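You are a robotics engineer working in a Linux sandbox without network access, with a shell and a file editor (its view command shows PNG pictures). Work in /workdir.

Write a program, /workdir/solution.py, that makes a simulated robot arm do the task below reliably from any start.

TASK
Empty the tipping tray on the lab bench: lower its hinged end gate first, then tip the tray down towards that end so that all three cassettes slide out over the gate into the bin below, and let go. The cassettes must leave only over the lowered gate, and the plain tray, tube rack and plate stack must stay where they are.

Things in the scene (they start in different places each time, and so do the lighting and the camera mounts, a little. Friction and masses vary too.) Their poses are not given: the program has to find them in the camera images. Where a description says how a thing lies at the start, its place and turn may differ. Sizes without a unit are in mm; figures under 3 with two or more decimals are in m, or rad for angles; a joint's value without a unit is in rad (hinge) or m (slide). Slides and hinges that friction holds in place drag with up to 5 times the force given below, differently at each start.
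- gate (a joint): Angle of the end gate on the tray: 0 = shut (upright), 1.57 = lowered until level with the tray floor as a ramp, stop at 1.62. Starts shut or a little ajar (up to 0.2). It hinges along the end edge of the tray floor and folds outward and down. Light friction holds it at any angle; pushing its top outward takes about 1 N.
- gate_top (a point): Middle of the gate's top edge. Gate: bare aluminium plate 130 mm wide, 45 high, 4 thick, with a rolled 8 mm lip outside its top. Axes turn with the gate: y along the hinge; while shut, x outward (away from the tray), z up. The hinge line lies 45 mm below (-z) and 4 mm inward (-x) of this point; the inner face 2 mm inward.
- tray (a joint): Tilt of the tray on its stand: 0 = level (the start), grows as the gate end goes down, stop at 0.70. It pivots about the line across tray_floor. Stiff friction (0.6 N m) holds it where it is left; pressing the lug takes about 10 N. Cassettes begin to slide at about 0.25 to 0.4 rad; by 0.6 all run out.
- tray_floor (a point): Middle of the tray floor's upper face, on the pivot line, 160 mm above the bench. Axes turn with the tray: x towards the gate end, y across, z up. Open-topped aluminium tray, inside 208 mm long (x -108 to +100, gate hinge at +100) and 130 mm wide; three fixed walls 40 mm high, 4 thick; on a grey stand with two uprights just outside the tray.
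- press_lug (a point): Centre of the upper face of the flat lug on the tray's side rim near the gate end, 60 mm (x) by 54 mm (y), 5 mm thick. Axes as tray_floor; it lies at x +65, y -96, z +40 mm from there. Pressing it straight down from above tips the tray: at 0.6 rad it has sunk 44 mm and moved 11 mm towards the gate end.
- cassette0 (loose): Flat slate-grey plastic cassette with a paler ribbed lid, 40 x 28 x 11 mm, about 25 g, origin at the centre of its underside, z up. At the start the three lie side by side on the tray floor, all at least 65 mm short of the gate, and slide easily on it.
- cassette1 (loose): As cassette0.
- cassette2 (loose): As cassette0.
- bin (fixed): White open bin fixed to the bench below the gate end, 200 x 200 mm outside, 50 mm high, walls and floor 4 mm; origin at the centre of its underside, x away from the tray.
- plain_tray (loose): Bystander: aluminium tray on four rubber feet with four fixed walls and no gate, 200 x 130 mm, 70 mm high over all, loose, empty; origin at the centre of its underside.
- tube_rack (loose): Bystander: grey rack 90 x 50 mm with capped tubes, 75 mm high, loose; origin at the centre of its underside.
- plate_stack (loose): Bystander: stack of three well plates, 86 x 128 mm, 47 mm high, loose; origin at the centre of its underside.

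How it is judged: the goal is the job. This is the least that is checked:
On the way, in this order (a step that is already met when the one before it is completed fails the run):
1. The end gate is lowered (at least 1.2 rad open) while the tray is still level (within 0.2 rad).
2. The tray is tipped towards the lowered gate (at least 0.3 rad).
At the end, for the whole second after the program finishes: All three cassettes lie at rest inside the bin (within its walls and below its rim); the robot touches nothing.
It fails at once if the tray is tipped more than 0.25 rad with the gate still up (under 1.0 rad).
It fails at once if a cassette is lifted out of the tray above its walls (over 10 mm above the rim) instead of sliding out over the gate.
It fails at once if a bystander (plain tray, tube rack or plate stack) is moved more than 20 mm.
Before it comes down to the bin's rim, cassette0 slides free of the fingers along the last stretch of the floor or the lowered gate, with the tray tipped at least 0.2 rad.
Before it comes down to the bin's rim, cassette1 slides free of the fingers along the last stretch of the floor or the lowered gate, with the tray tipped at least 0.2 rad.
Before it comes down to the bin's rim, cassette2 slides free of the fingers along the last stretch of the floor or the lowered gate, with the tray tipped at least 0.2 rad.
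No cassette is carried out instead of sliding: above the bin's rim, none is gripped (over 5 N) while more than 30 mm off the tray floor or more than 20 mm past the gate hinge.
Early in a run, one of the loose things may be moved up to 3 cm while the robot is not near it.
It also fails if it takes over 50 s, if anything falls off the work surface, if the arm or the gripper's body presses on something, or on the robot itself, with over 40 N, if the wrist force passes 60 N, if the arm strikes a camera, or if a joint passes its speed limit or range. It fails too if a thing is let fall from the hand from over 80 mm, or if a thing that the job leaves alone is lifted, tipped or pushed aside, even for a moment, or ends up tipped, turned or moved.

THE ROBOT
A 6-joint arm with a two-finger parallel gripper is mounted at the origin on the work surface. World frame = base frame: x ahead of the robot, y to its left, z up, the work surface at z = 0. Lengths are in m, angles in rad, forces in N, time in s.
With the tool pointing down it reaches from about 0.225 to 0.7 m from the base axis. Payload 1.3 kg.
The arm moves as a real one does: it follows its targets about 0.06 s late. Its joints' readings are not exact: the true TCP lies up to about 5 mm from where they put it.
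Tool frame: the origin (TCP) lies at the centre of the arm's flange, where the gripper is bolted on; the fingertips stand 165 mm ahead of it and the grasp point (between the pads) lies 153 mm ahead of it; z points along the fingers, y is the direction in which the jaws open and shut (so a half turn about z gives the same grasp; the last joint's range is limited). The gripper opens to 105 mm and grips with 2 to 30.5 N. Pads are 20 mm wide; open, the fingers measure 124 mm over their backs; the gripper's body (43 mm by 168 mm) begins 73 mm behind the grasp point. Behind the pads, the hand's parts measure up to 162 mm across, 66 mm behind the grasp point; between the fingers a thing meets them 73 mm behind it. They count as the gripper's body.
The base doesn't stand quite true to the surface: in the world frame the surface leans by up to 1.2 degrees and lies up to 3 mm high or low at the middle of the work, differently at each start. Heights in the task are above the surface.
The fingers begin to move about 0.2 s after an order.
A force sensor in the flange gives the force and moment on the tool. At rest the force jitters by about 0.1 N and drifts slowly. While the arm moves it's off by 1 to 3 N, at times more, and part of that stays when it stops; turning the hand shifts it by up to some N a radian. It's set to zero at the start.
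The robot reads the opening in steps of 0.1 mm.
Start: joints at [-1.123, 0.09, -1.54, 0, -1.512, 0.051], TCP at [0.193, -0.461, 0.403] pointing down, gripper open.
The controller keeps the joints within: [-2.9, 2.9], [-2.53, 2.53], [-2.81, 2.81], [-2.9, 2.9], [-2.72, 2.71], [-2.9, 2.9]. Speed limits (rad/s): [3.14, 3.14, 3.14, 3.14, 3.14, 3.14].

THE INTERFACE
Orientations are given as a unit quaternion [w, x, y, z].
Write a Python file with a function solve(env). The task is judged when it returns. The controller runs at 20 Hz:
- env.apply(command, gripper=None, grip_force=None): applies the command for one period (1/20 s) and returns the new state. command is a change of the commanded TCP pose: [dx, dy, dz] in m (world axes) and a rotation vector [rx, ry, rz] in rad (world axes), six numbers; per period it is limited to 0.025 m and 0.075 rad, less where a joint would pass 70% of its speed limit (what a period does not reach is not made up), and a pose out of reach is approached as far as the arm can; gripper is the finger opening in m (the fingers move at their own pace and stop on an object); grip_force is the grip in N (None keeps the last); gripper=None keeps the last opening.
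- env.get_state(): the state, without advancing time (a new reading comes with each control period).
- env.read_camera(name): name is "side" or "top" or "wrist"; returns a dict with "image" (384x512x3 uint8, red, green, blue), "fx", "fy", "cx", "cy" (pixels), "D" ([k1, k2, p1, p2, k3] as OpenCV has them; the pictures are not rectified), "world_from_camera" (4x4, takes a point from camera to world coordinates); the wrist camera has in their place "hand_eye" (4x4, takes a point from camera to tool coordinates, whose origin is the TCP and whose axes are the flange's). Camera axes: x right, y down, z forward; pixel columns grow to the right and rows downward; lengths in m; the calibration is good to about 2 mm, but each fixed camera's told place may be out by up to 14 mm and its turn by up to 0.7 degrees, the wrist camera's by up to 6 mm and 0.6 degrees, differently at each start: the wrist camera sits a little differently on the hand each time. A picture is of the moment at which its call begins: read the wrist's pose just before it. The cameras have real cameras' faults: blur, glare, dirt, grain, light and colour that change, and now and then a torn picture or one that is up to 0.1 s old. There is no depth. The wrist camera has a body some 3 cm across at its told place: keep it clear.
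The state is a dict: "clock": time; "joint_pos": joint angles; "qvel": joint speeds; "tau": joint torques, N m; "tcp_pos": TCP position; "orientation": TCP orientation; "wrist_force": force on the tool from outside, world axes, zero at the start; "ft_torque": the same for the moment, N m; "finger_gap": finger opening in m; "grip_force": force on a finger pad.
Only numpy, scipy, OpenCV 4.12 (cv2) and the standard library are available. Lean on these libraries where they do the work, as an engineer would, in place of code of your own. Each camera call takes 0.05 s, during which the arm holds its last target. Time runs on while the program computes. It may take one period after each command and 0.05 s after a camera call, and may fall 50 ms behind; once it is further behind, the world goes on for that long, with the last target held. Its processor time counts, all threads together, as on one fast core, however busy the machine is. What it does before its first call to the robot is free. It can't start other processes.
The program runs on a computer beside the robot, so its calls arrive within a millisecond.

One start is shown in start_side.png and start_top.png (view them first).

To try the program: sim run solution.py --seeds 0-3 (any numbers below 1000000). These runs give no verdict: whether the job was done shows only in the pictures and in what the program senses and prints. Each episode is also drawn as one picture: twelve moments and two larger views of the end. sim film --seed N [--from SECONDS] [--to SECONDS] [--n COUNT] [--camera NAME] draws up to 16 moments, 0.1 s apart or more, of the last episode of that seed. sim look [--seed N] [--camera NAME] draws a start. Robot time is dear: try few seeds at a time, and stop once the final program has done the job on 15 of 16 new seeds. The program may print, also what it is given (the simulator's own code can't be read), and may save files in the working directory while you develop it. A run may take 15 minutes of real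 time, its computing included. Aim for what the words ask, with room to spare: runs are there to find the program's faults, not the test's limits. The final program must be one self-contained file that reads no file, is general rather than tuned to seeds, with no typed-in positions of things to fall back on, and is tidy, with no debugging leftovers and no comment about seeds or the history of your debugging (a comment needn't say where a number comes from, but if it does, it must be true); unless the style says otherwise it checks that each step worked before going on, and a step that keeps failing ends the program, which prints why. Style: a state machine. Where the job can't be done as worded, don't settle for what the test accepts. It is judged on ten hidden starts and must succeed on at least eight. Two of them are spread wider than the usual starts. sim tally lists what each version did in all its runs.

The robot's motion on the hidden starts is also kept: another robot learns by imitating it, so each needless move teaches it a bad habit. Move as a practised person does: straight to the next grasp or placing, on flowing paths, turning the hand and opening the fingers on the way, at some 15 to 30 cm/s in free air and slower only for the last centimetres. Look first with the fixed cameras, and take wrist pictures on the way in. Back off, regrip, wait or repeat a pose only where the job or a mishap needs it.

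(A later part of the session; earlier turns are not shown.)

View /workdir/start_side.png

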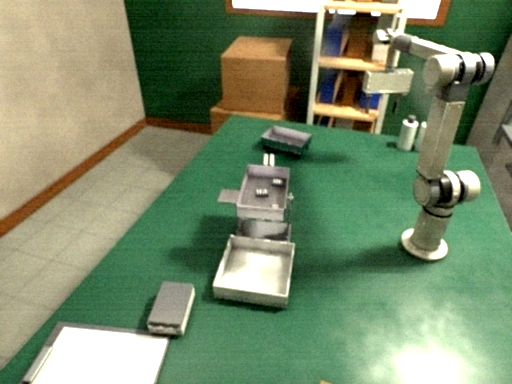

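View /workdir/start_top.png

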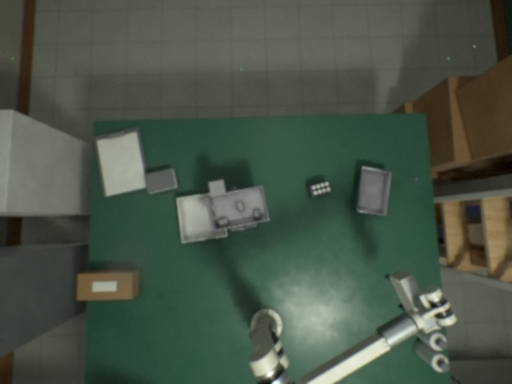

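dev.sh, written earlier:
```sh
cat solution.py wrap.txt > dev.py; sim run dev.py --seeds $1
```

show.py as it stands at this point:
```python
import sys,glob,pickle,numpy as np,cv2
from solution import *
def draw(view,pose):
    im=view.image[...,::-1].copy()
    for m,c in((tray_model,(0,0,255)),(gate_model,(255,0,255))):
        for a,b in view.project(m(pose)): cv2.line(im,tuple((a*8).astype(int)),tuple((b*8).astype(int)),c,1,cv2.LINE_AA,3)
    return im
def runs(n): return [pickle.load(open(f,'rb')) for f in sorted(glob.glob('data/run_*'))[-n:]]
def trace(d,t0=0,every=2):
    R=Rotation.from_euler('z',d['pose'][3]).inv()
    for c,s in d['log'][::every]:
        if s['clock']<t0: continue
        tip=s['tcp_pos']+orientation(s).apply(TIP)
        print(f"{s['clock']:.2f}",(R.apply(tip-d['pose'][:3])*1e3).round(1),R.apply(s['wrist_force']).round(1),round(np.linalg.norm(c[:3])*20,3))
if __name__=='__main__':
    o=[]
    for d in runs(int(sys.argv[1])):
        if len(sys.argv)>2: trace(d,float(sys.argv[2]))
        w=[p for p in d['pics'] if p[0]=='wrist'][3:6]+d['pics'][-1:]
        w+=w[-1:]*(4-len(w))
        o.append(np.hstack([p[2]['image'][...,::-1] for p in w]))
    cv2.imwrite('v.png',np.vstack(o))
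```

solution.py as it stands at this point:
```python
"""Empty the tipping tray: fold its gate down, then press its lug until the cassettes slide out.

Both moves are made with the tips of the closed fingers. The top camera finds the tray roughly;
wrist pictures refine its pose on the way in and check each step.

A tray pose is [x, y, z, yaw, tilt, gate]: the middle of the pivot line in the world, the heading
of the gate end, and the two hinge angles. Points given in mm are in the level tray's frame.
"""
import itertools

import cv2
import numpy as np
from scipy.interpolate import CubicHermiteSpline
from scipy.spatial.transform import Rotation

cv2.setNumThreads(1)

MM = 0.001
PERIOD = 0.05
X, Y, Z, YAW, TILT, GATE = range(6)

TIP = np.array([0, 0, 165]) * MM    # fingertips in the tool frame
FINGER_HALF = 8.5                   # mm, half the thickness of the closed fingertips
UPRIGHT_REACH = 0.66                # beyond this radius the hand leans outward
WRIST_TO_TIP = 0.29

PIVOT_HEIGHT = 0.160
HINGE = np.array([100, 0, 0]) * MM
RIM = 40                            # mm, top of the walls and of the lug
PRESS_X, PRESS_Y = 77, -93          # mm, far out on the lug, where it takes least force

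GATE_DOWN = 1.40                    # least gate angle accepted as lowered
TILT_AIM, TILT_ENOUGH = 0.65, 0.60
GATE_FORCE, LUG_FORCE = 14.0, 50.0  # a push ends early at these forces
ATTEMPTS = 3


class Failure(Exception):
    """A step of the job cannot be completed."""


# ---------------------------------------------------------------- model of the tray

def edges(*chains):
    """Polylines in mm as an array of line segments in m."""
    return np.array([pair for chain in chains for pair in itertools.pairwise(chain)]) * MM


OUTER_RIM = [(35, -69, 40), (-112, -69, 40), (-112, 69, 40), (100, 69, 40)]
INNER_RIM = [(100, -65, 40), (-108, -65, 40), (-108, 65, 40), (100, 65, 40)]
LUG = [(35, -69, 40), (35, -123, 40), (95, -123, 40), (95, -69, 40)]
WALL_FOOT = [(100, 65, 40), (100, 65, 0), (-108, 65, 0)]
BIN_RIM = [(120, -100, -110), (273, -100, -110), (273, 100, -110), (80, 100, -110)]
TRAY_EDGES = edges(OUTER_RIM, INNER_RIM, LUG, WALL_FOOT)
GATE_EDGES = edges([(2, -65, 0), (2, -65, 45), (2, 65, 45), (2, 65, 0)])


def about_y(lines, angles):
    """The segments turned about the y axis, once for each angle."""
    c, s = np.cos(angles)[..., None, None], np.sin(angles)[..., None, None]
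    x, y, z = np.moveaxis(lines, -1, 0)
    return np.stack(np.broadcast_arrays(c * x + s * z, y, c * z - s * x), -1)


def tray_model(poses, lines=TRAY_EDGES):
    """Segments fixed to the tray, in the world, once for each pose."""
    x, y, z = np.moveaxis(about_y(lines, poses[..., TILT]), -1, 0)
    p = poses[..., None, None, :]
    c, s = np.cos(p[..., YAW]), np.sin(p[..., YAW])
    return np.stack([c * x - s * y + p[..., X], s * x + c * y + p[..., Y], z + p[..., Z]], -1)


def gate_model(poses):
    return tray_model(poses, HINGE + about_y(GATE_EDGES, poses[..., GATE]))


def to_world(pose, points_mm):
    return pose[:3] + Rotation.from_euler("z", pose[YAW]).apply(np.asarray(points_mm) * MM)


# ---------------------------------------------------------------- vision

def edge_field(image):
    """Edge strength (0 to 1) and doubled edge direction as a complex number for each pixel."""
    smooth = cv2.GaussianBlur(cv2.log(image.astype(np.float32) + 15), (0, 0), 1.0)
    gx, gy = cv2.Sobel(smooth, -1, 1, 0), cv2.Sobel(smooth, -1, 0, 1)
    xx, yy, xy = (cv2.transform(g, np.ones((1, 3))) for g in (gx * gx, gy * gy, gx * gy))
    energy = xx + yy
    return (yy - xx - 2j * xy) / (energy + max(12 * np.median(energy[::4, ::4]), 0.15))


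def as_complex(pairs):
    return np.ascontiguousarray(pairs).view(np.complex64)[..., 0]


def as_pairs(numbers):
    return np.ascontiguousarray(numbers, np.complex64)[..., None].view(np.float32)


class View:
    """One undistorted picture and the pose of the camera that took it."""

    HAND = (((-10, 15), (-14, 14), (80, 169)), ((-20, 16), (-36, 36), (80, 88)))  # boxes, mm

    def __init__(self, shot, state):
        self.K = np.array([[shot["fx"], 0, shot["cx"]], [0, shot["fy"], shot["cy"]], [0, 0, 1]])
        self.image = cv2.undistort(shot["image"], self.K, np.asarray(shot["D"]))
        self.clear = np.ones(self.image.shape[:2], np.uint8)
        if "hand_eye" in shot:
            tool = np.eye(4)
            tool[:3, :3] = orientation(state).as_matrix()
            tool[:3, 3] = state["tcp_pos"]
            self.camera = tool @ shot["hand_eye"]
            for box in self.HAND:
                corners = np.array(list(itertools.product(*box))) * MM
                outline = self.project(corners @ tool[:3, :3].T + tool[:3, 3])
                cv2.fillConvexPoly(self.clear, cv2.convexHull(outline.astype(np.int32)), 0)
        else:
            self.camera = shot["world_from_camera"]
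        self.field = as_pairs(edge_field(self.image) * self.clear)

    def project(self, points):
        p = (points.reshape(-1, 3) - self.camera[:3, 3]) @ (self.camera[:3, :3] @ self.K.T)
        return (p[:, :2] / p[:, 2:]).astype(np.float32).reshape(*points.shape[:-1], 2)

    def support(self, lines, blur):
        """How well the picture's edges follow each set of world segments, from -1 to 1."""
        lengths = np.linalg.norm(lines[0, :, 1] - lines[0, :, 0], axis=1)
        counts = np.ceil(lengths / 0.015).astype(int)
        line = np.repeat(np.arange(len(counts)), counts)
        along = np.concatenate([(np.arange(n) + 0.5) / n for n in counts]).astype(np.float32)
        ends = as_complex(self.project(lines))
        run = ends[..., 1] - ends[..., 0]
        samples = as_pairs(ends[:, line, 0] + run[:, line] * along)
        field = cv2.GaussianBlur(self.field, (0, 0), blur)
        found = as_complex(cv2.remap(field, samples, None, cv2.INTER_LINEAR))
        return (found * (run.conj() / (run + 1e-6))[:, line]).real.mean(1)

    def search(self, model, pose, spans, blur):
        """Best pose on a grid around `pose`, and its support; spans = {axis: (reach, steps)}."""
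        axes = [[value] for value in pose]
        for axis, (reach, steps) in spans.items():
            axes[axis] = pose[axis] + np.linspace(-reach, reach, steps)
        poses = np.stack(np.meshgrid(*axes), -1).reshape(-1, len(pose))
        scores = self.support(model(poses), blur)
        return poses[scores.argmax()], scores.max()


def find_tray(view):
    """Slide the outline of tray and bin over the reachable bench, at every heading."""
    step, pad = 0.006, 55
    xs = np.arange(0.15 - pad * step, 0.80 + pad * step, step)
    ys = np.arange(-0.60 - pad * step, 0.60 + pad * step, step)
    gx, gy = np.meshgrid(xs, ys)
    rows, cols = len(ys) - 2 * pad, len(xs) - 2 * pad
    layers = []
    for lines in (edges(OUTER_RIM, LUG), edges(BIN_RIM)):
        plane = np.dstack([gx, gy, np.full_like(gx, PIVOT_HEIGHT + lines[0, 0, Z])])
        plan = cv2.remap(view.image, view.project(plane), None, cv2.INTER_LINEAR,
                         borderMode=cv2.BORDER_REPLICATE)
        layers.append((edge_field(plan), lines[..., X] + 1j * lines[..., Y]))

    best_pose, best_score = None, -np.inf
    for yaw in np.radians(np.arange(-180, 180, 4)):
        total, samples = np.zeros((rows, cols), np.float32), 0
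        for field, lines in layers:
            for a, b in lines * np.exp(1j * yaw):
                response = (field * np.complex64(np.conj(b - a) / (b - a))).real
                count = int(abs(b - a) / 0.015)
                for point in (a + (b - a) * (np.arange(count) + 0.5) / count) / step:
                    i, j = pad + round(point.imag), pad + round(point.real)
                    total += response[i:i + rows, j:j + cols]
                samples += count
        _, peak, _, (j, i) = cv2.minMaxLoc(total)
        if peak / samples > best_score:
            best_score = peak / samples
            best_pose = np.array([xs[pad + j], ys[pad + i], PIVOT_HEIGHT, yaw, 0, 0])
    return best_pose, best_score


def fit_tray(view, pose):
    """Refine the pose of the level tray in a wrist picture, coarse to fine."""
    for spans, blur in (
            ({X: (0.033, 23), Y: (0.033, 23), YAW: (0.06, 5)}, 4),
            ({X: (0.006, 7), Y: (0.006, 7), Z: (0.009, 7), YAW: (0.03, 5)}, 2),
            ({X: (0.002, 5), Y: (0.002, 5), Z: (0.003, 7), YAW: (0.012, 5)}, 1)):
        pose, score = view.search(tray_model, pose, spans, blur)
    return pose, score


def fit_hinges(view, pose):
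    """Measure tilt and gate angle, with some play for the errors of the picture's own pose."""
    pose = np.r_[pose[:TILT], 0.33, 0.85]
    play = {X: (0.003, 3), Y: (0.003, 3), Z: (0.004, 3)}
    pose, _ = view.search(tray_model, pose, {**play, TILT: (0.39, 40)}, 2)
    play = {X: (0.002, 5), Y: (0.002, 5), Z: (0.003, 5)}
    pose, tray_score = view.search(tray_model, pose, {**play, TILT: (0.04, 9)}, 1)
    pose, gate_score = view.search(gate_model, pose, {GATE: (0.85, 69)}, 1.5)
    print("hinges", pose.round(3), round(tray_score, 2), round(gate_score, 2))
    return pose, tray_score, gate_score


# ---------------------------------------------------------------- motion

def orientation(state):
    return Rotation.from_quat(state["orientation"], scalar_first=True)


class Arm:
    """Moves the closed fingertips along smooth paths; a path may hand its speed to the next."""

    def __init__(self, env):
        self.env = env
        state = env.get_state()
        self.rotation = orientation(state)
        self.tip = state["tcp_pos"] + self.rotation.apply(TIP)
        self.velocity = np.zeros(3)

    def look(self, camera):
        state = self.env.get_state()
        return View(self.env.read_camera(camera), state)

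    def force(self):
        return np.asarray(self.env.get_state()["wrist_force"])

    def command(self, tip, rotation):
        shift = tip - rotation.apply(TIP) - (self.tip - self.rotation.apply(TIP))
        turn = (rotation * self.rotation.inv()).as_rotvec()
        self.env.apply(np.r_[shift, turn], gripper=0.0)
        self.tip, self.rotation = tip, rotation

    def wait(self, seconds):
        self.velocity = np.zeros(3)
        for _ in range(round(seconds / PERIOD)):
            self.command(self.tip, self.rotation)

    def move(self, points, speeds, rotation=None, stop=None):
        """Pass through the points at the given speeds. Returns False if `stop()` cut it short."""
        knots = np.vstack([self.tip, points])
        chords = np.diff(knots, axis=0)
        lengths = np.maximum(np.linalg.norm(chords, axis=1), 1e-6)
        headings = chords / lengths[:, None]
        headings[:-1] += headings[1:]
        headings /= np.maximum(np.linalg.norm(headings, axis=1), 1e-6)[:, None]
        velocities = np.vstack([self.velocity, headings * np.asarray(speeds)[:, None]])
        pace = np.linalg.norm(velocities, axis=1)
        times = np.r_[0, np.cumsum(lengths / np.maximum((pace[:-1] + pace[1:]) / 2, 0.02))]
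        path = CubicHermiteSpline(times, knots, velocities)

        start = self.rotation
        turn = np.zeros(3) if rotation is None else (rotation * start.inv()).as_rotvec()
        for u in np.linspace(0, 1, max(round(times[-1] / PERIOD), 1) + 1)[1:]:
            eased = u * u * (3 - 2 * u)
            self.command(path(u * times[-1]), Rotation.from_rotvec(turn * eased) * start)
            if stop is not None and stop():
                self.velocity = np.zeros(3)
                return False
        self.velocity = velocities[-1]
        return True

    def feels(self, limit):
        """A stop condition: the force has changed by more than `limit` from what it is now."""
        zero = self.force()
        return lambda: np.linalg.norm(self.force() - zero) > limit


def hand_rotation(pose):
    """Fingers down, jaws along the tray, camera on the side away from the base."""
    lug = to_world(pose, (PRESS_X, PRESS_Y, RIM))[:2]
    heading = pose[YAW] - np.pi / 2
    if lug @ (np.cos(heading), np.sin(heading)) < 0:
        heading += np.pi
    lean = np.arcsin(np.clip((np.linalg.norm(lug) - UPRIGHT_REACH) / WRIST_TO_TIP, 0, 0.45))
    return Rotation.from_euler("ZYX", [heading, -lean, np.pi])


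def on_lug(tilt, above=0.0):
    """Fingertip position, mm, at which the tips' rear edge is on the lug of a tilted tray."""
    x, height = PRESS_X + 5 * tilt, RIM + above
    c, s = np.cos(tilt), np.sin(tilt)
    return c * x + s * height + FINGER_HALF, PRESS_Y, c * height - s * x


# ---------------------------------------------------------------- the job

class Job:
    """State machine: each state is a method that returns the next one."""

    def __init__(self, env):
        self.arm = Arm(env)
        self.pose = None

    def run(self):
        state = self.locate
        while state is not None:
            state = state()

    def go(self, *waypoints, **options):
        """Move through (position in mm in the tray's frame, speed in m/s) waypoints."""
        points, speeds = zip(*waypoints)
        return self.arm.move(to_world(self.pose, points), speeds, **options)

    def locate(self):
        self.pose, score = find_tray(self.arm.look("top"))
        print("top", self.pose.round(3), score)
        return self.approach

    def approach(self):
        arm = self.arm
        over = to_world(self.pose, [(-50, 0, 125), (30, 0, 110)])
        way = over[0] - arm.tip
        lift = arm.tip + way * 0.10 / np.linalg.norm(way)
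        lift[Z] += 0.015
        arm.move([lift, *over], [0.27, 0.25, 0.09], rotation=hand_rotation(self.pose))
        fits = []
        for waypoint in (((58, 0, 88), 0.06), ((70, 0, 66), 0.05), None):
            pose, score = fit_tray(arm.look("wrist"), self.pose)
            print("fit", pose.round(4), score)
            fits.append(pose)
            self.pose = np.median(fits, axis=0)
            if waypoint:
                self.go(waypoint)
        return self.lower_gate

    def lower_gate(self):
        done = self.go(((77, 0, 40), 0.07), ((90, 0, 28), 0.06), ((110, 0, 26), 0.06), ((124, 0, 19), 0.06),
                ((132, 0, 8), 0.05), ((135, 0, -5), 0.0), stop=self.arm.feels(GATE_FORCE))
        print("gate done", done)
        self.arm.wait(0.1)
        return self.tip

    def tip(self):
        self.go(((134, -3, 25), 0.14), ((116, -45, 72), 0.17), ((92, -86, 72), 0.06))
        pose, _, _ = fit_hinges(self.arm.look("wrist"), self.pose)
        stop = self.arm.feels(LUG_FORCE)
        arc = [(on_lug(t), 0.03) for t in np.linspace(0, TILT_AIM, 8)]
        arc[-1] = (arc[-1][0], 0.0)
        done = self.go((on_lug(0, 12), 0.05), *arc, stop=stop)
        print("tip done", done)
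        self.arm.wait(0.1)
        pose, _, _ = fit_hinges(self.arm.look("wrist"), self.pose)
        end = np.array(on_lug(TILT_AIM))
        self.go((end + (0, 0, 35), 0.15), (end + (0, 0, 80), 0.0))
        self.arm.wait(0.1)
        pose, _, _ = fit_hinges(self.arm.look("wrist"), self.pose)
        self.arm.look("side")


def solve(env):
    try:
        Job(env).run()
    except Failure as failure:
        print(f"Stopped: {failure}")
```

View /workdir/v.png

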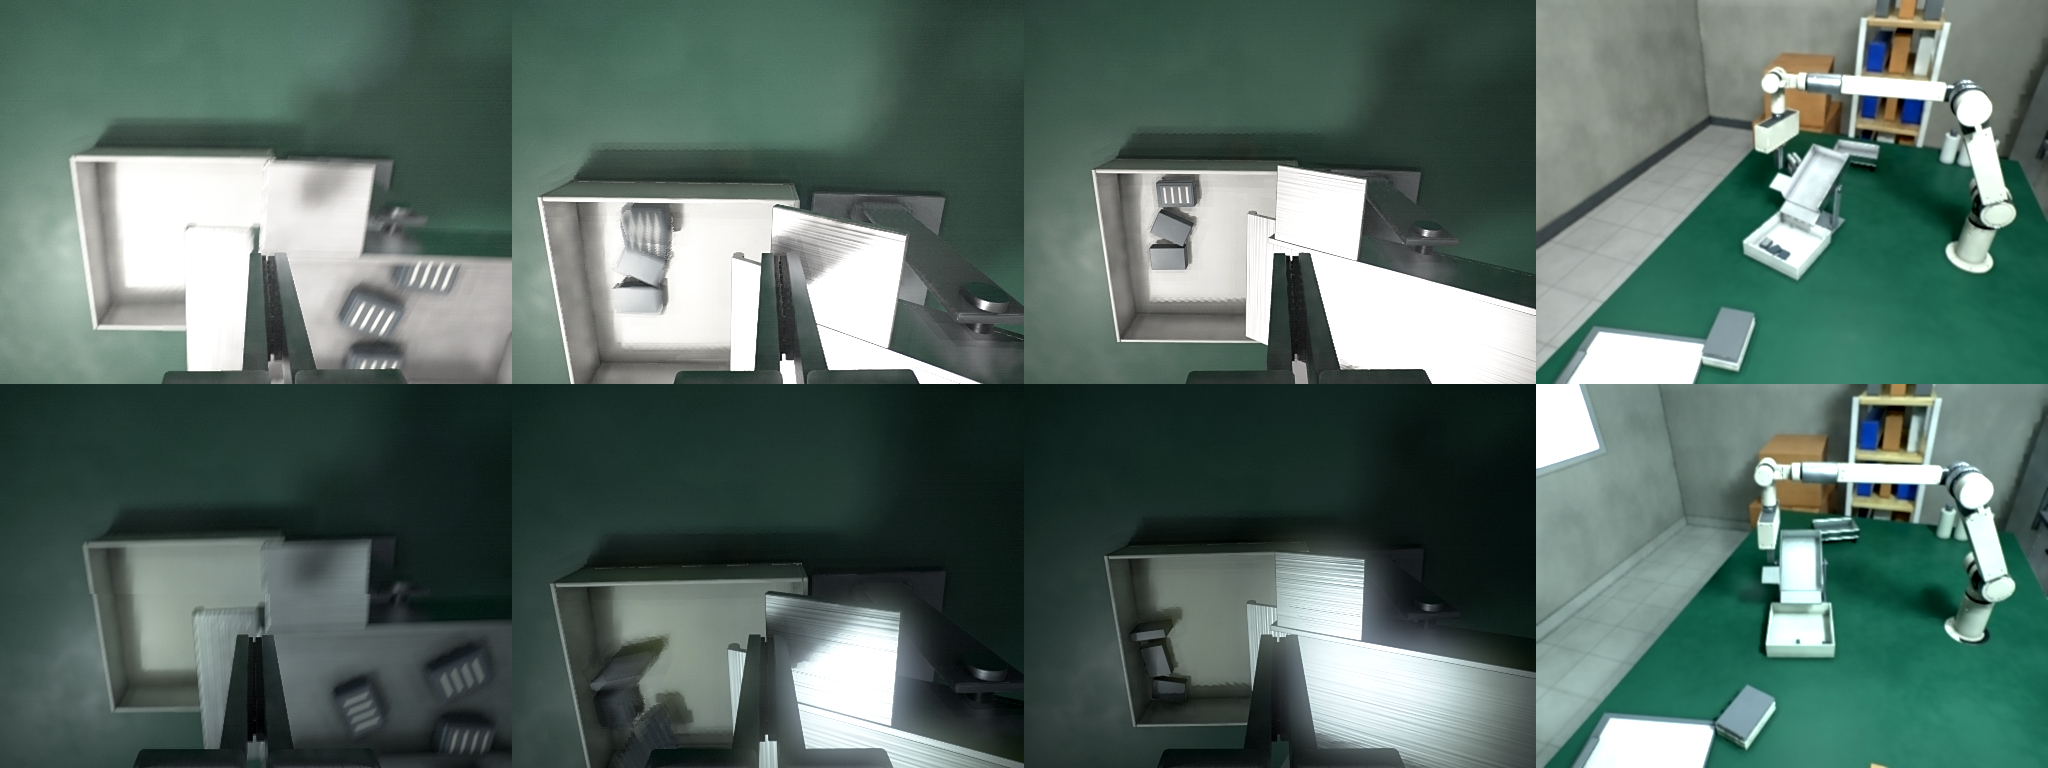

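```bash
cd /workdir; python3 - <<'E'
s=open('solution.py').read()
a=s.index('def fit_hinges'); b=s.index('# ---------------------------------------------------------------- motion')
s=s[:a]+'''def fit_tilt(view, pose):
    """Measure the tilt in a wrist picture, with some play for the errors of the camera's pose."""
    pose = np.r_[pose[:TILT], 0.35, pose[GATE]]
    for spans, blur in (
            ({X: (0.003, 3), Y: (0.003, 3), Z: (0.004, 3), TILT: (0.38, 39)}, 2),
            ({X: (0.002, 5), Y: (0.002, 5), Z: (0.003, 5), TILT: (0.04, 9)}, 1)):
        pose, score = view.search(tray_model, pose, spans, blur)
    return pose[TILT], score


def fit_gate(view, pose):
    pose, score = view.search(gate_model, np.r_[pose[:GATE], 0.82], {GATE: (0.82, 42)}, 1.5)
    return pose[GATE], score


'''+s[b:]
s=s.replace('''        scores = self.support(model(poses), blur)
        return poses[scores.argmax()], scores.max()
''','''        field = cv2.GaussianBlur(self.field, (0, 0), blur)
        pixels, directions = self.trace(model(poses))
        found = as_complex(cv2.remap(field, pixels, None, cv2.INTER_LINEAR))
        support = (found * directions.conj()).real.sum(1)
        best = support.argmax()
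        in_sight = cv2.remap(self.clear, pixels[[best]], None, cv2.INTER_NEAREST).sum()
        return poses[best], support[best] / max(in_sight, 0.2 * pixels.shape[1])
''')
s=s.replace('''    def support(self, lines, blur):
        """How well the picture's edges follow each set of world segments, from -1 to 1."""''','''    def trace(self, lines):
        """Pixels along each set of world segments, and the doubled direction at each of them."""''')
s=s.replace('''        samples = as_pairs(ends[:, line, 0] + run[:, line] * along)
        field = cv2.GaussianBlur(self.field, (0, 0), blur)
        found = as_complex(cv2.remap(field, samples, None, cv2.INTER_LINEAR))
        return (found * (run.conj() / (run + 1e-6))[:, line]).real.mean(1)
''','''        pixels = as_pairs(ends[:, line, 0] + run[:, line] * along)
        return pixels, (run / (run.conj() + 1e-6))[:, line]
''')
s=s.replace('''        """Best pose on a grid around `pose`, and its support; spans = {axis: (reach, steps)}."""''','''        """Try a grid of poses around `pose`, given as spans = {axis: (reach, steps)}.

        Returns the best one and how well the picture's edges follow the model there (1 at best).
        """''')
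a=s.index('class Arm:'); b=s.index('def hand_rotation')
s=s[:a]+'''class Arm:
    """Moves the closed fingertips along smooth paths; a path hands its speed on to the next."""

    def __init__(self, env):
        self.env = env
        self.state = env.get_state()
        self.rotation = orientation(self.state)
        self.tcp = np.array(self.state["tcp_pos"])  # as last commanded
        self.tip = self.measured_tip()              # as planned
        self.velocity = np.zeros(3)
        self.trim = np.zeros(3)                     # makes up for the arm's give under load
        self.recent_forces = collections.deque([self.state["wrist_force"]], maxlen=4)
        self.force_zero = np.zeros(3)

    def look(self, camera):
        state = self.env.get_state()
        return View(self.env.read_camera(camera), state)

    def measured_tip(self):
        return self.state["tcp_pos"] + orientation(self.state).apply(TIP)

    def tare(self):
        self.force_zero = np.mean(self.recent_forces, axis=0)

    def force(self):
        return self.state["wrist_force"] - self.force_zero

    def command(self, tip, rotation, firm=False):
        tcp = tip + self.trim - rotation.apply(TIP)
        turn = (rotation * self.rotation.inv()).as_rotvec()
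        self.state = self.env.apply(np.r_[tcp - self.tcp, turn], gripper=0.0)
        self.recent_forces.append(self.state["wrist_force"])
        # The arm runs about one period late, so it should now be at the previous planned point.
        self.trim += 0.2 * (self.tip - self.measured_tip() if firm else -self.trim)
        self.tcp, self.tip, self.rotation = tcp, tip, rotation

    def wait(self, seconds):
        self.velocity = np.zeros(3)
        for _ in range(round(seconds / PERIOD)):
            self.command(self.tip, self.rotation)

    def move(self, points, speeds, rotation=None, firm=False, until=None):
        """Pass through the points at the given speeds; a firm move keeps to its path under load.

        Returns whether the move was ended by the condition `until`.
        """
        knots = np.vstack([self.tip, points])
        chords = np.diff(knots, axis=0)
        lengths = np.maximum(np.linalg.norm(chords, axis=1), 1e-6)
        headings = chords / lengths[:, None]
        headings[:-1] += headings[1:]
        headings /= np.maximum(np.linalg.norm(headings, axis=1), 1e-6)[:, None]
        velocities = np.vstack([self.velocity, headings * np.asarray(speeds)[:, None]])
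        pace = np.linalg.norm(velocities, axis=1)
        times = np.r_[0, np.cumsum(lengths / np.maximum((pace[:-1] + pace[1:]) / 2, 0.01))]
        path = CubicHermiteSpline(times, knots, velocities)

        start = self.rotation
        turn = np.zeros(3) if rotation is None else (rotation * start.inv()).as_rotvec()
        for u in np.linspace(0, 1, max(round(times[-1] / PERIOD), 1) + 1)[1:]:
            eased = u * u * (3 - 2 * u)
            self.command(path(u * times[-1]), Rotation.from_rotvec(turn * eased) * start, firm)
            self.velocity = path(u * times[-1], 1)
            if until is not None and until():
                return True
        return False


'''+s[b:]
s=s.replace('import itertools','import collections\nimport itertools')
s=s.replace('PRESS_X + 5 * tilt','PRESS_X + PRESS_SLIDE * tilt')
s=s.replace('''PRESS_X, PRESS_Y = 77, -93          # mm, far out on the lug, where it takes least force
''','''PRESS_X, PRESS_Y = 73, -93          # mm, far out on the lug, where it takes less force
PRESS_SLIDE = 10                    # mm/rad; sliding outward makes friction help the tipping
''')
a=s.index('GATE_DOWN ='); b=s.index('ATTEMPTS = 3')
s=s[:a]+'''GATE_DOWN = 1.35                    # least gate angle accepted as lowered
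TILT_AIM, TILT_ENOUGH, TILT_STOP = 0.66, 0.58, 0.70
TOUCH = 3.2                         # N, less than it takes to move the tray
GATE_LIMIT, LUG_LIMIT = 20.0, 46.0  # N, a push is given up at these forces
TOP_SCORE, WRIST_SCORE = 0.5, 0.3   # least edge support for a fit to be believed
'''+s[b:]
a=s.index('class Job:'); b=s.index('def solve')
s=s[:a]+'''class Job:
    """State machine: each state is a method that returns the next one."""

    def __init__(self, env):
        self.arm = Arm(env)
        self.pose = None
        self.tilt_aim = TILT_AIM
        self.setbacks = collections.Counter()

    def run(self):
        state = self.locate
        while state is not None:
            state = state()

    def retry(self, state, reason):
        self.setbacks[state] += 1
        if self.setbacks[state] >= ATTEMPTS:
            raise Failure(reason)
        print(f"Trying again: {reason}")
        return state

    def go(self, *waypoints, **options):
        """Move through (position in mm in the tray's frame, speed in m/s) waypoints."""
        points, speeds = zip(*waypoints)
        return self.arm.move(to_world(self.pose, points), speeds, **options)

    def tip_in_tray(self):
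        """The measured fingertip position in the tray's frame, mm."""
        offset = self.arm.measured_tip() - self.pose[:3]
        return Rotation.from_euler("z", -self.pose[YAW]).apply(offset) / MM

    def locate(self):
        """Find the tray with the top camera."""
        self.pose, score = find_tray(self.arm.look("top"))
        print("top", self.pose.round(3), score) #DBG
        if score < TOP_SCORE:
            return self.retry(self.locate, "the top camera does not show the tipping tray")
        return self.approach

    def approach(self):
        """Swing over the tray and glide down towards the gate, measuring the tray on the way."""
        arm = self.arm
        over = to_world(self.pose, [(-45, 0, 120), (35, 0, 102)])
        way = over[0] - arm.tip
        lift = arm.tip + way * 0.07 / np.linalg.norm(way) + (0, 0, 0.01)
        arm.move([lift, *over], [0.28, 0.26, 0.11], rotation=hand_rotation(self.pose))
        fits = []
        for onward in (((60, 0, 82), 0.07), ((71, 0, 62), 0.05), None):
            pose, score = fit_tray(arm.look("wrist"), self.pose)
            print("fit", (pose[:4]*1000).round(1), score) #DBG
            if score > WRIST_SCORE:
                fits.append(pose)
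                self.pose = np.median(fits, axis=0)
            if onward and fits:
                self.go(onward)
        agreeing = sum(np.linalg.norm(fit[:3] - self.pose[:3]) < 0.006 for fit in fits)
        if agreeing < 2:
            return self.retry(self.survey, "the wrist pictures of the tray do not agree")
        return self.lower_gate

    def survey(self):
        """After a mishap: hold still above the tray and measure it and its gate afresh."""
        x, y, z = self.tip_in_tray()
        self.arm.wait(PERIOD)
        rise = [((x, y, 70), 0.08)] if z < 55 else []
        self.go(*rise, ((40, 0, 105), 0.0))
        self.arm.wait(0.25)
        view = self.arm.look("wrist")
        pose, score = fit_tray(view, self.pose)
        if score < WRIST_SCORE:
            return self.retry(self.survey, "the wrist camera does not show the tray")
        self.pose = pose
        gate, score = fit_gate(view, pose)
        print("survey", pose.round(3), gate, score) #DBG
        if gate > GATE_DOWN and score > WRIST_SCORE:
            self.go(((65, -50, 92), 0.12))
            return self.touch_lug
        self.go(((60, 0, 85), 0.08), ((71, 0, 62), 0.05))
        return self.lower_gate

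    def lower_gate(self):
        """Dip in behind the gate and sweep it outward and down until it is felt on its stop."""
        arm = self.arm

        def on_stop():
            return self.tip_in_tray()[Z] < -4 and arm.force()[Z] > TOUCH

        arm.tare()
        self.go(((78, 0, 40), 0.07), ((90, 0, 29), 0.07), ((110, 0, 26), 0.07),
                ((124, 0, 19), 0.06), ((132, 0, 8), 0.05), ((135, 0, -4), 0.025),
                ((135, 0, -16), 0.015), firm=True,
                until=lambda: on_stop() or np.linalg.norm(arm.force()) > GATE_LIMIT)
        print("gate", self.tip_in_tray().round(1), arm.force().round(1)) #DBG
        if not on_stop():
            return self.retry(self.survey, "the gate was not felt on its stop")
        arm.velocity = np.zeros(3)
        self.go(((133, -3, 25), 0.16), ((114, -42, 66), 0.19))
        return self.touch_lug

    def touch_lug(self):
        """Come down on the lug; where it is met corrects the height of the pivot."""
        arm = self.arm
        self.go((np.add(on_lug(0, 26), (5, 8, 0)), 0.10), (on_lug(0, 10), 0.04))
        arm.tare()
        if not self.go((on_lug(0, -16), 0.03), until=lambda: arm.force()[Z] > TOUCH):
            return self.retry(self.survey, "the lug was not felt")
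        print("lug", self.tip_in_tray().round(1), arm.force().round(1)) #DBG
        self.pose[Z] += (self.tip_in_tray()[Z] - RIM) * MM
        self.pose[TILT] = 0.0
        return self.tip_tray

    def tip_tray(self):
        """Press the lug down along its arc, then lift off."""
        arm = self.arm
        tilts = np.linspace(self.pose[TILT], self.tilt_aim, 7)[1:]
        speeds = [0.027] * (len(tilts) - 1) + [0.0]
        self.go(*zip(map(on_lug, tilts), speeds), firm=True,
                until=lambda: np.linalg.norm(arm.force()) > LUG_LIMIT)
        print("tipped", self.tip_in_tray().round(1), np.round(on_lug(self.tilt_aim),1), arm.force().round(1), arm.trim.round(4)) #DBG
        arm.velocity = np.zeros(3)
        end = np.array(on_lug(self.tilt_aim))
        self.go((end + (0, 0, 35), 0.16), (end + (0, 0, 80), 0.0))
        return self.check_tray

    def check_tray(self):
        self.arm.wait(0.1)
        tilt, score = fit_tilt(self.arm.look("wrist"), self.pose)
        print("tilt", tilt, score) #DBG
        self.arm.look("side")


'''+s[b:]
open('solution.py','w').write(s)
s=open('show.py').read()
s=s.replace("[3:6]+d['pics'][-1:]\n        w+=w[-1:]*(4-len(w))","; w=[w[1],w[-1],d['pics'][-1]]")
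open('show.py','w').write(s)
E
sh dev.sh 2-5; python3 show.py 1 4.3;python3 show.py 4
```

View /workdir/v.png

```text
seed 2: ran (12.56 s, 0.06 s of it while the program computed)
  peaks (forces smoothed over 0.04 s; joint_speed as a share of its limit): {'wrist_N': 14.35, 'joint_speed': 0.21}
  printed:
    top [0.516 0.048 0.16  1.326 0.    0.   ] 0.7102907849596692
    fit [ 497.    50.   157.  1335.5] 0.6461146065358365
    fit [ 497.    55.   156.  1326.5] 0.6240627924601237
    fit [ 498.    55.5  152.5 1328. ] 0.6586928000816932
    gate [134.8   0.4  -5.3] [-0.3 -3.4  8.7]
    lug [ 80.3 -95.3  37.4] [-1.5  0.4  7.3]
    tipped [ 96.8 -92.  -17.9] [ 95.9 -93.  -17.2] [-1.7  3.9 10.2] [-0.0041 -0.002  -0.0092]
    tilt 0.7 0.7054235751812274
seed 3: ran (12.48 s, 0.08 s of it while the program computed)
  peaks (forces smoothed over 0.04 s; joint_speed as a share of its limit): {'wrist_N': 15.83, 'joint_speed': 0.23}
  printed:
    top [0.552 0.018 0.16  1.606 0.    0.   ] 0.8254833469143161
    fit [ 546.    31.   156.  1626.7] 0.7173958253324701
    fit [ 546.    30.   154.  1620.7] 0.7246017456054688
    fit [ 546.    29.5  156.  1623.7] 0.721070083917356
    gate [134.3   0.9  -4.9] [ 0.2 -1.5  4.5]
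    lug [ 80.7 -95.   38.9] [-2.4  0.5  6.4]
    tipped [ 97.2 -92.7 -17.5] [ 95.9 -93.  -17.2] [-0.1  3.6 10.9] [-0.0043 -0.0021 -0.0092]
    tilt 0.66 0.7796864318847656
seed 4: ran (19.98 s, 0.08 s of it while the program computed)
  peaks (forces smoothed over 0.04 s; joint_speed as a share of its limit): {'wrist_N': 14.78, 'joint_speed': 0.21}
  printed:
    top [0.492 0.042 0.16  1.326 0.    0.   ] 0.8240298481730671
    fit [ 500.    37.   158.  1332.5] 0.6872938684670322
    fit [ 509.    73.   158.  1332.5] 0.4618978163775276
    fit [ 503.5   44.   157.  1284.5] 0.597146573274032
    Trying again: the wrist pictures of the tray do not agree
    survey [0.501 0.04  0.156 1.326 0.    0.   ] 0.32 0.5670996273265165
    gate [134.9  -0.5  -4.3] [-1.5 -2.2  8.7]
    lug [ 80.4 -95.5  38.7] [-3.7 -0.2  9.2]
    tipped [ 96.8 -92.2 -17.7] [ 95.9 -93.  -17.2] [-1.2  4.6  9.1] [-0.004  -0.0025 -0.009 ]
    tilt 0.68 0.6266889572143555
seed 5: ran (12.61 s, 0.06 s of it while the program computed)
  peaks (forces smoothed over 0.04 s; joint_speed as a share of its limit): {'wrist_N': 19.39, 'joint_speed': 0.23}
  printed:
    top [0.6   0.018 0.16  1.396 0.    0.   ] 0.7983811118386008
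    fit [ 608.    15.   153.  1441.3] 0.6021484895185991
    fit [ 608.    17.   149.  1441.3] 0.6355378700025154
    fit [ 607.    16.   152.  1450.3] 0.6933244323730469
    gate [135.   -0.2  -5.2] [-1.6 -2.9  9.6]
    lug [ 80.4 -95.6  38.7] [-4.7 -0.3 12.1]
    tipped [ 97.8 -93.  -15.6] [ 95.9 -93.  -17.2] [-3.9  5.1 17. ] [-0.0053 -0.0038 -0.0139]
    tilt 0.6699999999999999 0.7709019702413807
seed 2 drawn, picture: /workdir/pics/film_12_2.png
seed 3 drawn, picture: /workdir/pics/film_12_3.png
seed 4 drawn, picture: /workdir/pics/film_12_4.png
seed 5 drawn, picture: /workdir/pics/film_12_5.png
4 run
4.33 [86.8 -0.3 66.3] [-0.5 -3.   0.1] 0.003
4.43 [86.8 -0.3 66.4] [-0.9 -3.   0.4] 0.004
4.53 [86.6 -0.4 66.4] [-0.7 -3.  -0.1] 0.005
4.63 [85.9 -0.4 66.4] [-0.3 -3.2  0.2] 0.006
4.73 [85.2 -0.4 66.5] [-0.1 -3.1  0.3] 0.006
4.83 [84.5 -0.5 66.9] [-0.2 -3.3  0.4] 0.007
4.93 [83.8 -0.5 68. ] [ 0.1 -2.8  0.4] 0.008
5.03 [83.3 -0.6 69.3] [ 0.1 -2.6 -0.4] 0.009
5.13 [82.6 -0.6 70.2] [ 0.2 -2.7 -0.4] 0.009
5.23 [82.  -0.6 71. ] [-0.4 -3.3 -0.7] 0.01
5.33 [81.2 -0.7 71.7] [-0.3 -3.4 -0.1] 0.01
5.43 [80.5 -0.7 72.5] [ 0.6 -2.3 -0.2] 0.011
5.53 [79.7 -0.7 73.3] [-0.2 -3.1 -0.6] 0.011
5.63 [78.9 -0.7 74.2] [ 0.3 -3.  -0.4] 0.012
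5.73 [78.1 -0.8 75. ] [-0.2 -3.1 -0.3] 0.012
5.83 [77.2 -0.8 75.9] [-0.3 -3.  -0.1] 0.013
5.93 [76.3 -0.9 76.8] [-0.1 -2.4 -0.3] 0.013
6.03 [75.4 -0.9 77.8] [ 0.1 -3.3 -0.7] 0.013
6.13 [74.5 -0.9 78.7] [ 0.3 -2.8 -0.7] 0.014
6.23 [73.5 -1.  79.7] [-0.3 -3.1 -0.2] 0.014
6.33 [72.5 -1.  80.7] [-0.7 -2.4  0.1] 0.014
6.43 [71.5 -1.1 81.8] [-0.8 -2.6 -0.5] 0.014
6.53 [70.5 -1.1 82.8] [-0.2 -3.  -0.2] 0.015
6.63 [69.5 -1.2 83.9] [-0.7 -3.  -0.1] 0.015
6.73 [68.4 -1.2 84.9] [ 0.3 -3.2 -0.3] 0.015
6.83 [67.4 -1.3 86. ] [ 0.2 -3.1 -0.3] 0.015
6.93 [66.3 -1.3 87.1] [ 0.4 -3.5 -0.1] 0.015
7.03 [65.3 -1.4 88.1] [-0.3 -2.7 -0.3] 0.015
7.13 [64.3 -1.4 89.2] [-0.3 -3.2 -0.4] 0.015
7.23 [63.2 -1.4 90.3] [ 0.  -3.2 -0.2] 0.015
7.33 [62.2 -1.5 91.3] [ 0.3 -3.5 -0. ] 0.015
7.43 [61.1 -1.6 92.4] [ 0.2 -2.8 -0.5] 0.015
7.53 [60.1 -1.6 93.5] [-0.  -2.7 -0.6] 0.015
7.63 [59.1 -1.6 94.5] [-0.1 -2.6 -0.8] 0.014
7.73 [58.1 -1.7 95.5] [-0.1 -3.  -0.5] 0.014
7.83 [57.1 -1.7 96.5] [ 0.2 -3.5 -0.7] 0.014
7.93 [56.1 -1.8 97.5] [ 0.8 -2.7 -0.3] 0.014
8.03 [55.2 -1.8 98.5] [ 0.7 -2.9 -0.2] 0.013
8.13 [54.3 -1.9 99.4] [ 0.  -3.1 -0.9] 0.013
8.23 [ 53.4  -1.9 100.3] [ 0.4 -3.3 -0.3] 0.013
8.33 [ 52.5  -1.9 101.2] [ 0.8 -2.5 -0.1] 0.012
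8.43 [ 51.7  -2.  102.1] [ 0.3 -2.9 -0.4] 0.012
8.53 [ 50.9  -2.  102.9] [-0.2 -2.7 -0.5] 0.011
8.63 [ 50.1  -2.  103.7] [-0.7 -2.9 -0.5] 0.011
8.73 [ 49.4  -2.1 104.4] [-0.3 -3.  -0.5] 0.01
8.83 [ 48.7  -2.1 105.2] [-0.5 -2.7 -0.4] 0.009
8.93 [ 48.1  -2.1 105.8] [-0.4 -3.  -0.1] 0.009
9.03 [ 47.5  -2.2 106.4] [-0.2 -3.2 -0.2] 0.008
9.13 [ 46.9  -2.2 107. ] [-0.  -3.1  0.2] 0.007
9.23 [ 46.4  -2.2 107.5] [ 0.  -3.2  0.3] 0.007
9.33 [ 45.9  -2.2 108. ] [-0.1 -3.   0. ] 0.006
9.43 [ 45.5  -2.3 108.4] [ 0.2 -2.4 -0.3] 0.005
9.53 [ 45.2  -2.3 108.7] [-0.1 -2.8  0.4] 0.004
9.63 [ 44.9  -2.3 109.1] [-0.  -3.1  0. ] 0.004
9.73 [ 44.7  -2.3 109.3] [-0.5 -3.  -0.1] 0.003
9.83 [ 44.5  -2.3 109.4] [-0.3 -3.3 -0.4] 0.002
9.93 [ 44.4  -2.3 109.5] [-0.2 -3.2 -0. ] 0.001
10.03 [ 44.4  -2.3 109.6] [-0.1 -3.2 -0.4] 0.0
10.13 [ 44.4  -2.3 109.6] [-0.4 -3.1 -0.2] 0.0
10.23 [ 44.4  -2.3 109.6] [-0.1 -3.1 -0.4] 0.0
10.38 [ 44.4  -2.3 109.6] [-0.3 -3.4  0.1] 0.009
10.48 [ 44.4  -2.4 109.6] [-0.4 -3.  -0.4] 0.022
10.58 [ 45.9  -3.2 109.6] [-0.5 -3.1 -0.6] 0.034
10.68 [ 48.6  -3.  108. ] [-0.8 -2.4  0.5] 0.046
10.78 [ 51.8  -2.1 103.9] [-1.2 -3.  -0.3] 0.058
10.88 [55.4 -1.4 97.3] [-0.5 -2.1  0.5] 0.07
10.98 [59.4 -0.8 89.7] [ 0.  -3.4  0.4] 0.08
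11.08 [63.3 -0.4 81.9] [ 0.1 -2.7  1. ] 0.072
11.18 [66.3 -0.3 75.1] [-1.2 -3.   0.1] 0.065
11.28 [68.8 -0.4 69.2] [-0.8 -2.5  0.4] 0.057
11.38 [71.  -0.5 64.2] [ 0.3 -1.6  0.5] 0.052
11.48 [72.7 -0.6 59.1] [ 0.3 -3.3 -0.6] 0.062
11.58 [73.8 -0.3 52.8] [-0.6 -2.7 -0.3] 0.066
11.68 [75.5 -0.  46.3] [-0.7 -3.   0.3] 0.068
11.78 [78.7  0.  40.2] [-0.7 -3.   0.2] 0.072
11.88 [83.6  0.  34.8] [-1.1 -1.7  1.1] 0.072
11.98 [88.9  1.  29.3] [-0.6 -3.6  0.8] 0.07
12.08 [95.3  1.6 26.4] [-0.9 -3.4 -0.5] 0.075
12.18 [102.7   0.   27.5] [-2.8 -2.6  0. ] 0.074
12.28 [110.4  -1.1  28.4] [-2.7 -2.9  0.4] 0.071
12.38 [117.2  -0.7  26.6] [-2.8 -3.2  2. ] 0.068
12.48 [122.9  -0.4  22.7] [-1.8 -2.6  0.6] 0.063
12.58 [127.2  -0.3  18.2] [-1.4 -2.8  0.7] 0.059
12.68 [130.8  -0.8  14.2] [-1.1 -3.5  0.9] 0.055
12.78 [133.4  -1.4  10.4] [-1.4 -3.2  1.6] 0.053
12.88 [134.2  -0.8   5. ] [-0.  -3.6  1.1] 0.046
12.98 [ 1.343e+02 -1.000e-01  8.000e-01] [-2.1 -2.7  8.6] 0.033
13.08 [134.4  -0.2  -0.4] [-2.9 -0.5  8.9] 0.031
13.18 [134.9  -0.5  -3. ] [-3.3 -1.8  8.9] 0.032
13.28 [135.   -0.5  -4.6] [-2.  -3.3  7.2] 0.051
13.38 [134.7   1.8  -4.4] [ 0.4 -2.4  0.2] 0.084
13.48 [133.9   4.2   0. ] [-0.6 -2.5 -1. ] 0.115
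13.58 [134.6   2.1  13.5] [ 0.4 -1.6 -0.9] 0.15
13.68 [132.6  -4.8  31.1] [ 0.9 -0.9 -0.2] 0.166
13.78 [128.1 -15.8  47.5] [-0.5 -1.7  0.2] 0.179
13.88 [121.8 -28.6  59.2] [-0.  -2.6 -0.8] 0.188
13.98 [115.3 -41.7  70.9] [ 0.8 -2.1  1.2] 0.184
14.08 [108.  -56.   79.6] [ 1.8 -3.3  0.3] 0.17
14.18 [ 98.8 -70.1  79.2] [-0.1 -2.9  0.9] 0.159
14.28 [ 89.7 -81.1  72.8] [-1.3 -2.5 -0.5] 0.115
14.38 [ 84.3 -88.6  65.2] [-0.6 -2.6  0.8] 0.083
14.48 [ 82.9 -92.8  59.6] [-0.4 -3.3  1.2] 0.065
14.58 [ 82.1 -94.4  54.5] [-0.4 -2.8  1. ] 0.039
14.68 [ 81.2 -95.4  50.3] [-0.  -2.7 -0. ] 0.037
14.78 [ 80.6 -95.8  46.2] [-1.1 -3.   0.2] 0.036
14.88 [ 80.4 -95.6  42.2] [ 0.1 -3.3 -0.3] 0.036
14.98 [ 80.4 -95.5  40. ] [-1.8  0.5 10.2] 0.036
15.08 [ 80.8 -95.5  39. ] [-3.3  3.9 13.6] 0.047
15.18 [ 82.5 -96.   37. ] [-5.3 -0.4 11.4] 0.049
15.28 [ 84.9 -96.2  35. ] [-5.4 -3.3 12.5] 0.048
15.38 [ 87.1 -95.9  31.9] [-3.8 -5.1 13.1] 0.046
15.48 [ 89.1 -95.5  28.5] [-3.6 -5.7 12.6] 0.041
15.58 [ 90.7 -94.9  25.2] [-2.3 -6.5 12.8] 0.036
15.68 [ 91.9 -94.3  22.1] [-2.1 -7.  13. ] 0.033
15.78 [ 92.9 -93.8  19.4] [-1.6 -6.8 12.9] 0.031
15.88 [ 93.6 -93.4  17. ] [-1.8 -7.1 12.8] 0.031
15.98 [ 94.2 -93.2  14.4] [-1.2 -6.  11.9] 0.032
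16.08 [ 94.7 -93.   11.2] [-1.  -5.6 12.5] 0.031
16.18 [ 95.2 -92.8   7.9] [-0.3 -4.5 12. ] 0.029
16.28 [ 95.7 -92.5   4.7] [-0.5 -4.8 11.6] 0.027
16.38 [ 96.1 -92.3   1.7] [-0.1 -4.1 11.1] 0.025
16.48 [ 96.6 -92.1  -1.1] [ 1.  -3.1 12.3] 0.024
16.58 [ 97.1 -92.1  -3.6] [ 0.1 -3.6 10.9] 0.025
16.68 [ 97.4 -92.1  -6.2] [ 2.8 -3.2 12.1] 0.026
16.78 [ 97.4 -92.2  -8.8] [ 0.5 -2.3 11.8] 0.023
16.88 [ 97.5 -92.2 -11.2] [ 1.4 -1.5 11.4] 0.02
16.98 [ 97.5 -92.2 -13.1] [ 1.1 -1.8 11.7] 0.017
17.08 [ 97.5 -92.2 -14.7] [ 2.1 -2.1 11.1] 0.014
17.18 [ 97.3 -92.2 -16. ] [ 2.4 -1.1 11. ] 0.011
17.28 [ 97.1 -92.2 -16.9] [ 2.8 -1.2 11. ] 0.008
17.38 [ 96.9 -92.2 -17.5] [ 3.5 -0.9 10.7] 0.005
17.48 [ 96.8 -92.2 -17.8] [ 3.9 -1.2 10.2] 0.012
17.58 [ 96.7 -92.  -17.5] [ 5.1 -4.8  2.6] 0.076
17.68 [ 94.5 -89.9 -14.9] [-0.3 -3.5 -0.8] 0.101
17.78 [ 93.7 -90.5  -6.3] [-0.  -3.2 -0.2] 0.131
17.88 [ 94.  -91.5   6.2] [ 0.3 -2.5 -1.1] 0.162
17.98 [ 94.5 -92.5  22.2] [-0.2 -3.3 -0.6] 0.14
18.08 [ 94.8 -93.2  36.9] [-1.  -4.5  0.1] 0.11
18.18 [ 94.9 -93.6  48.8] [-1.3 -2.9  0.1] 0.08
18.28 [ 95.  -93.8  57.1] [-0.3 -2.8 -1.4] 0.051
18.38 [ 95.  -93.9  62. ] [-0.6 -3.  -0.3] 0.022
18.48 [ 95.  -93.8  63.6] [-0.2 -2.8 -0.5] 0.001
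```

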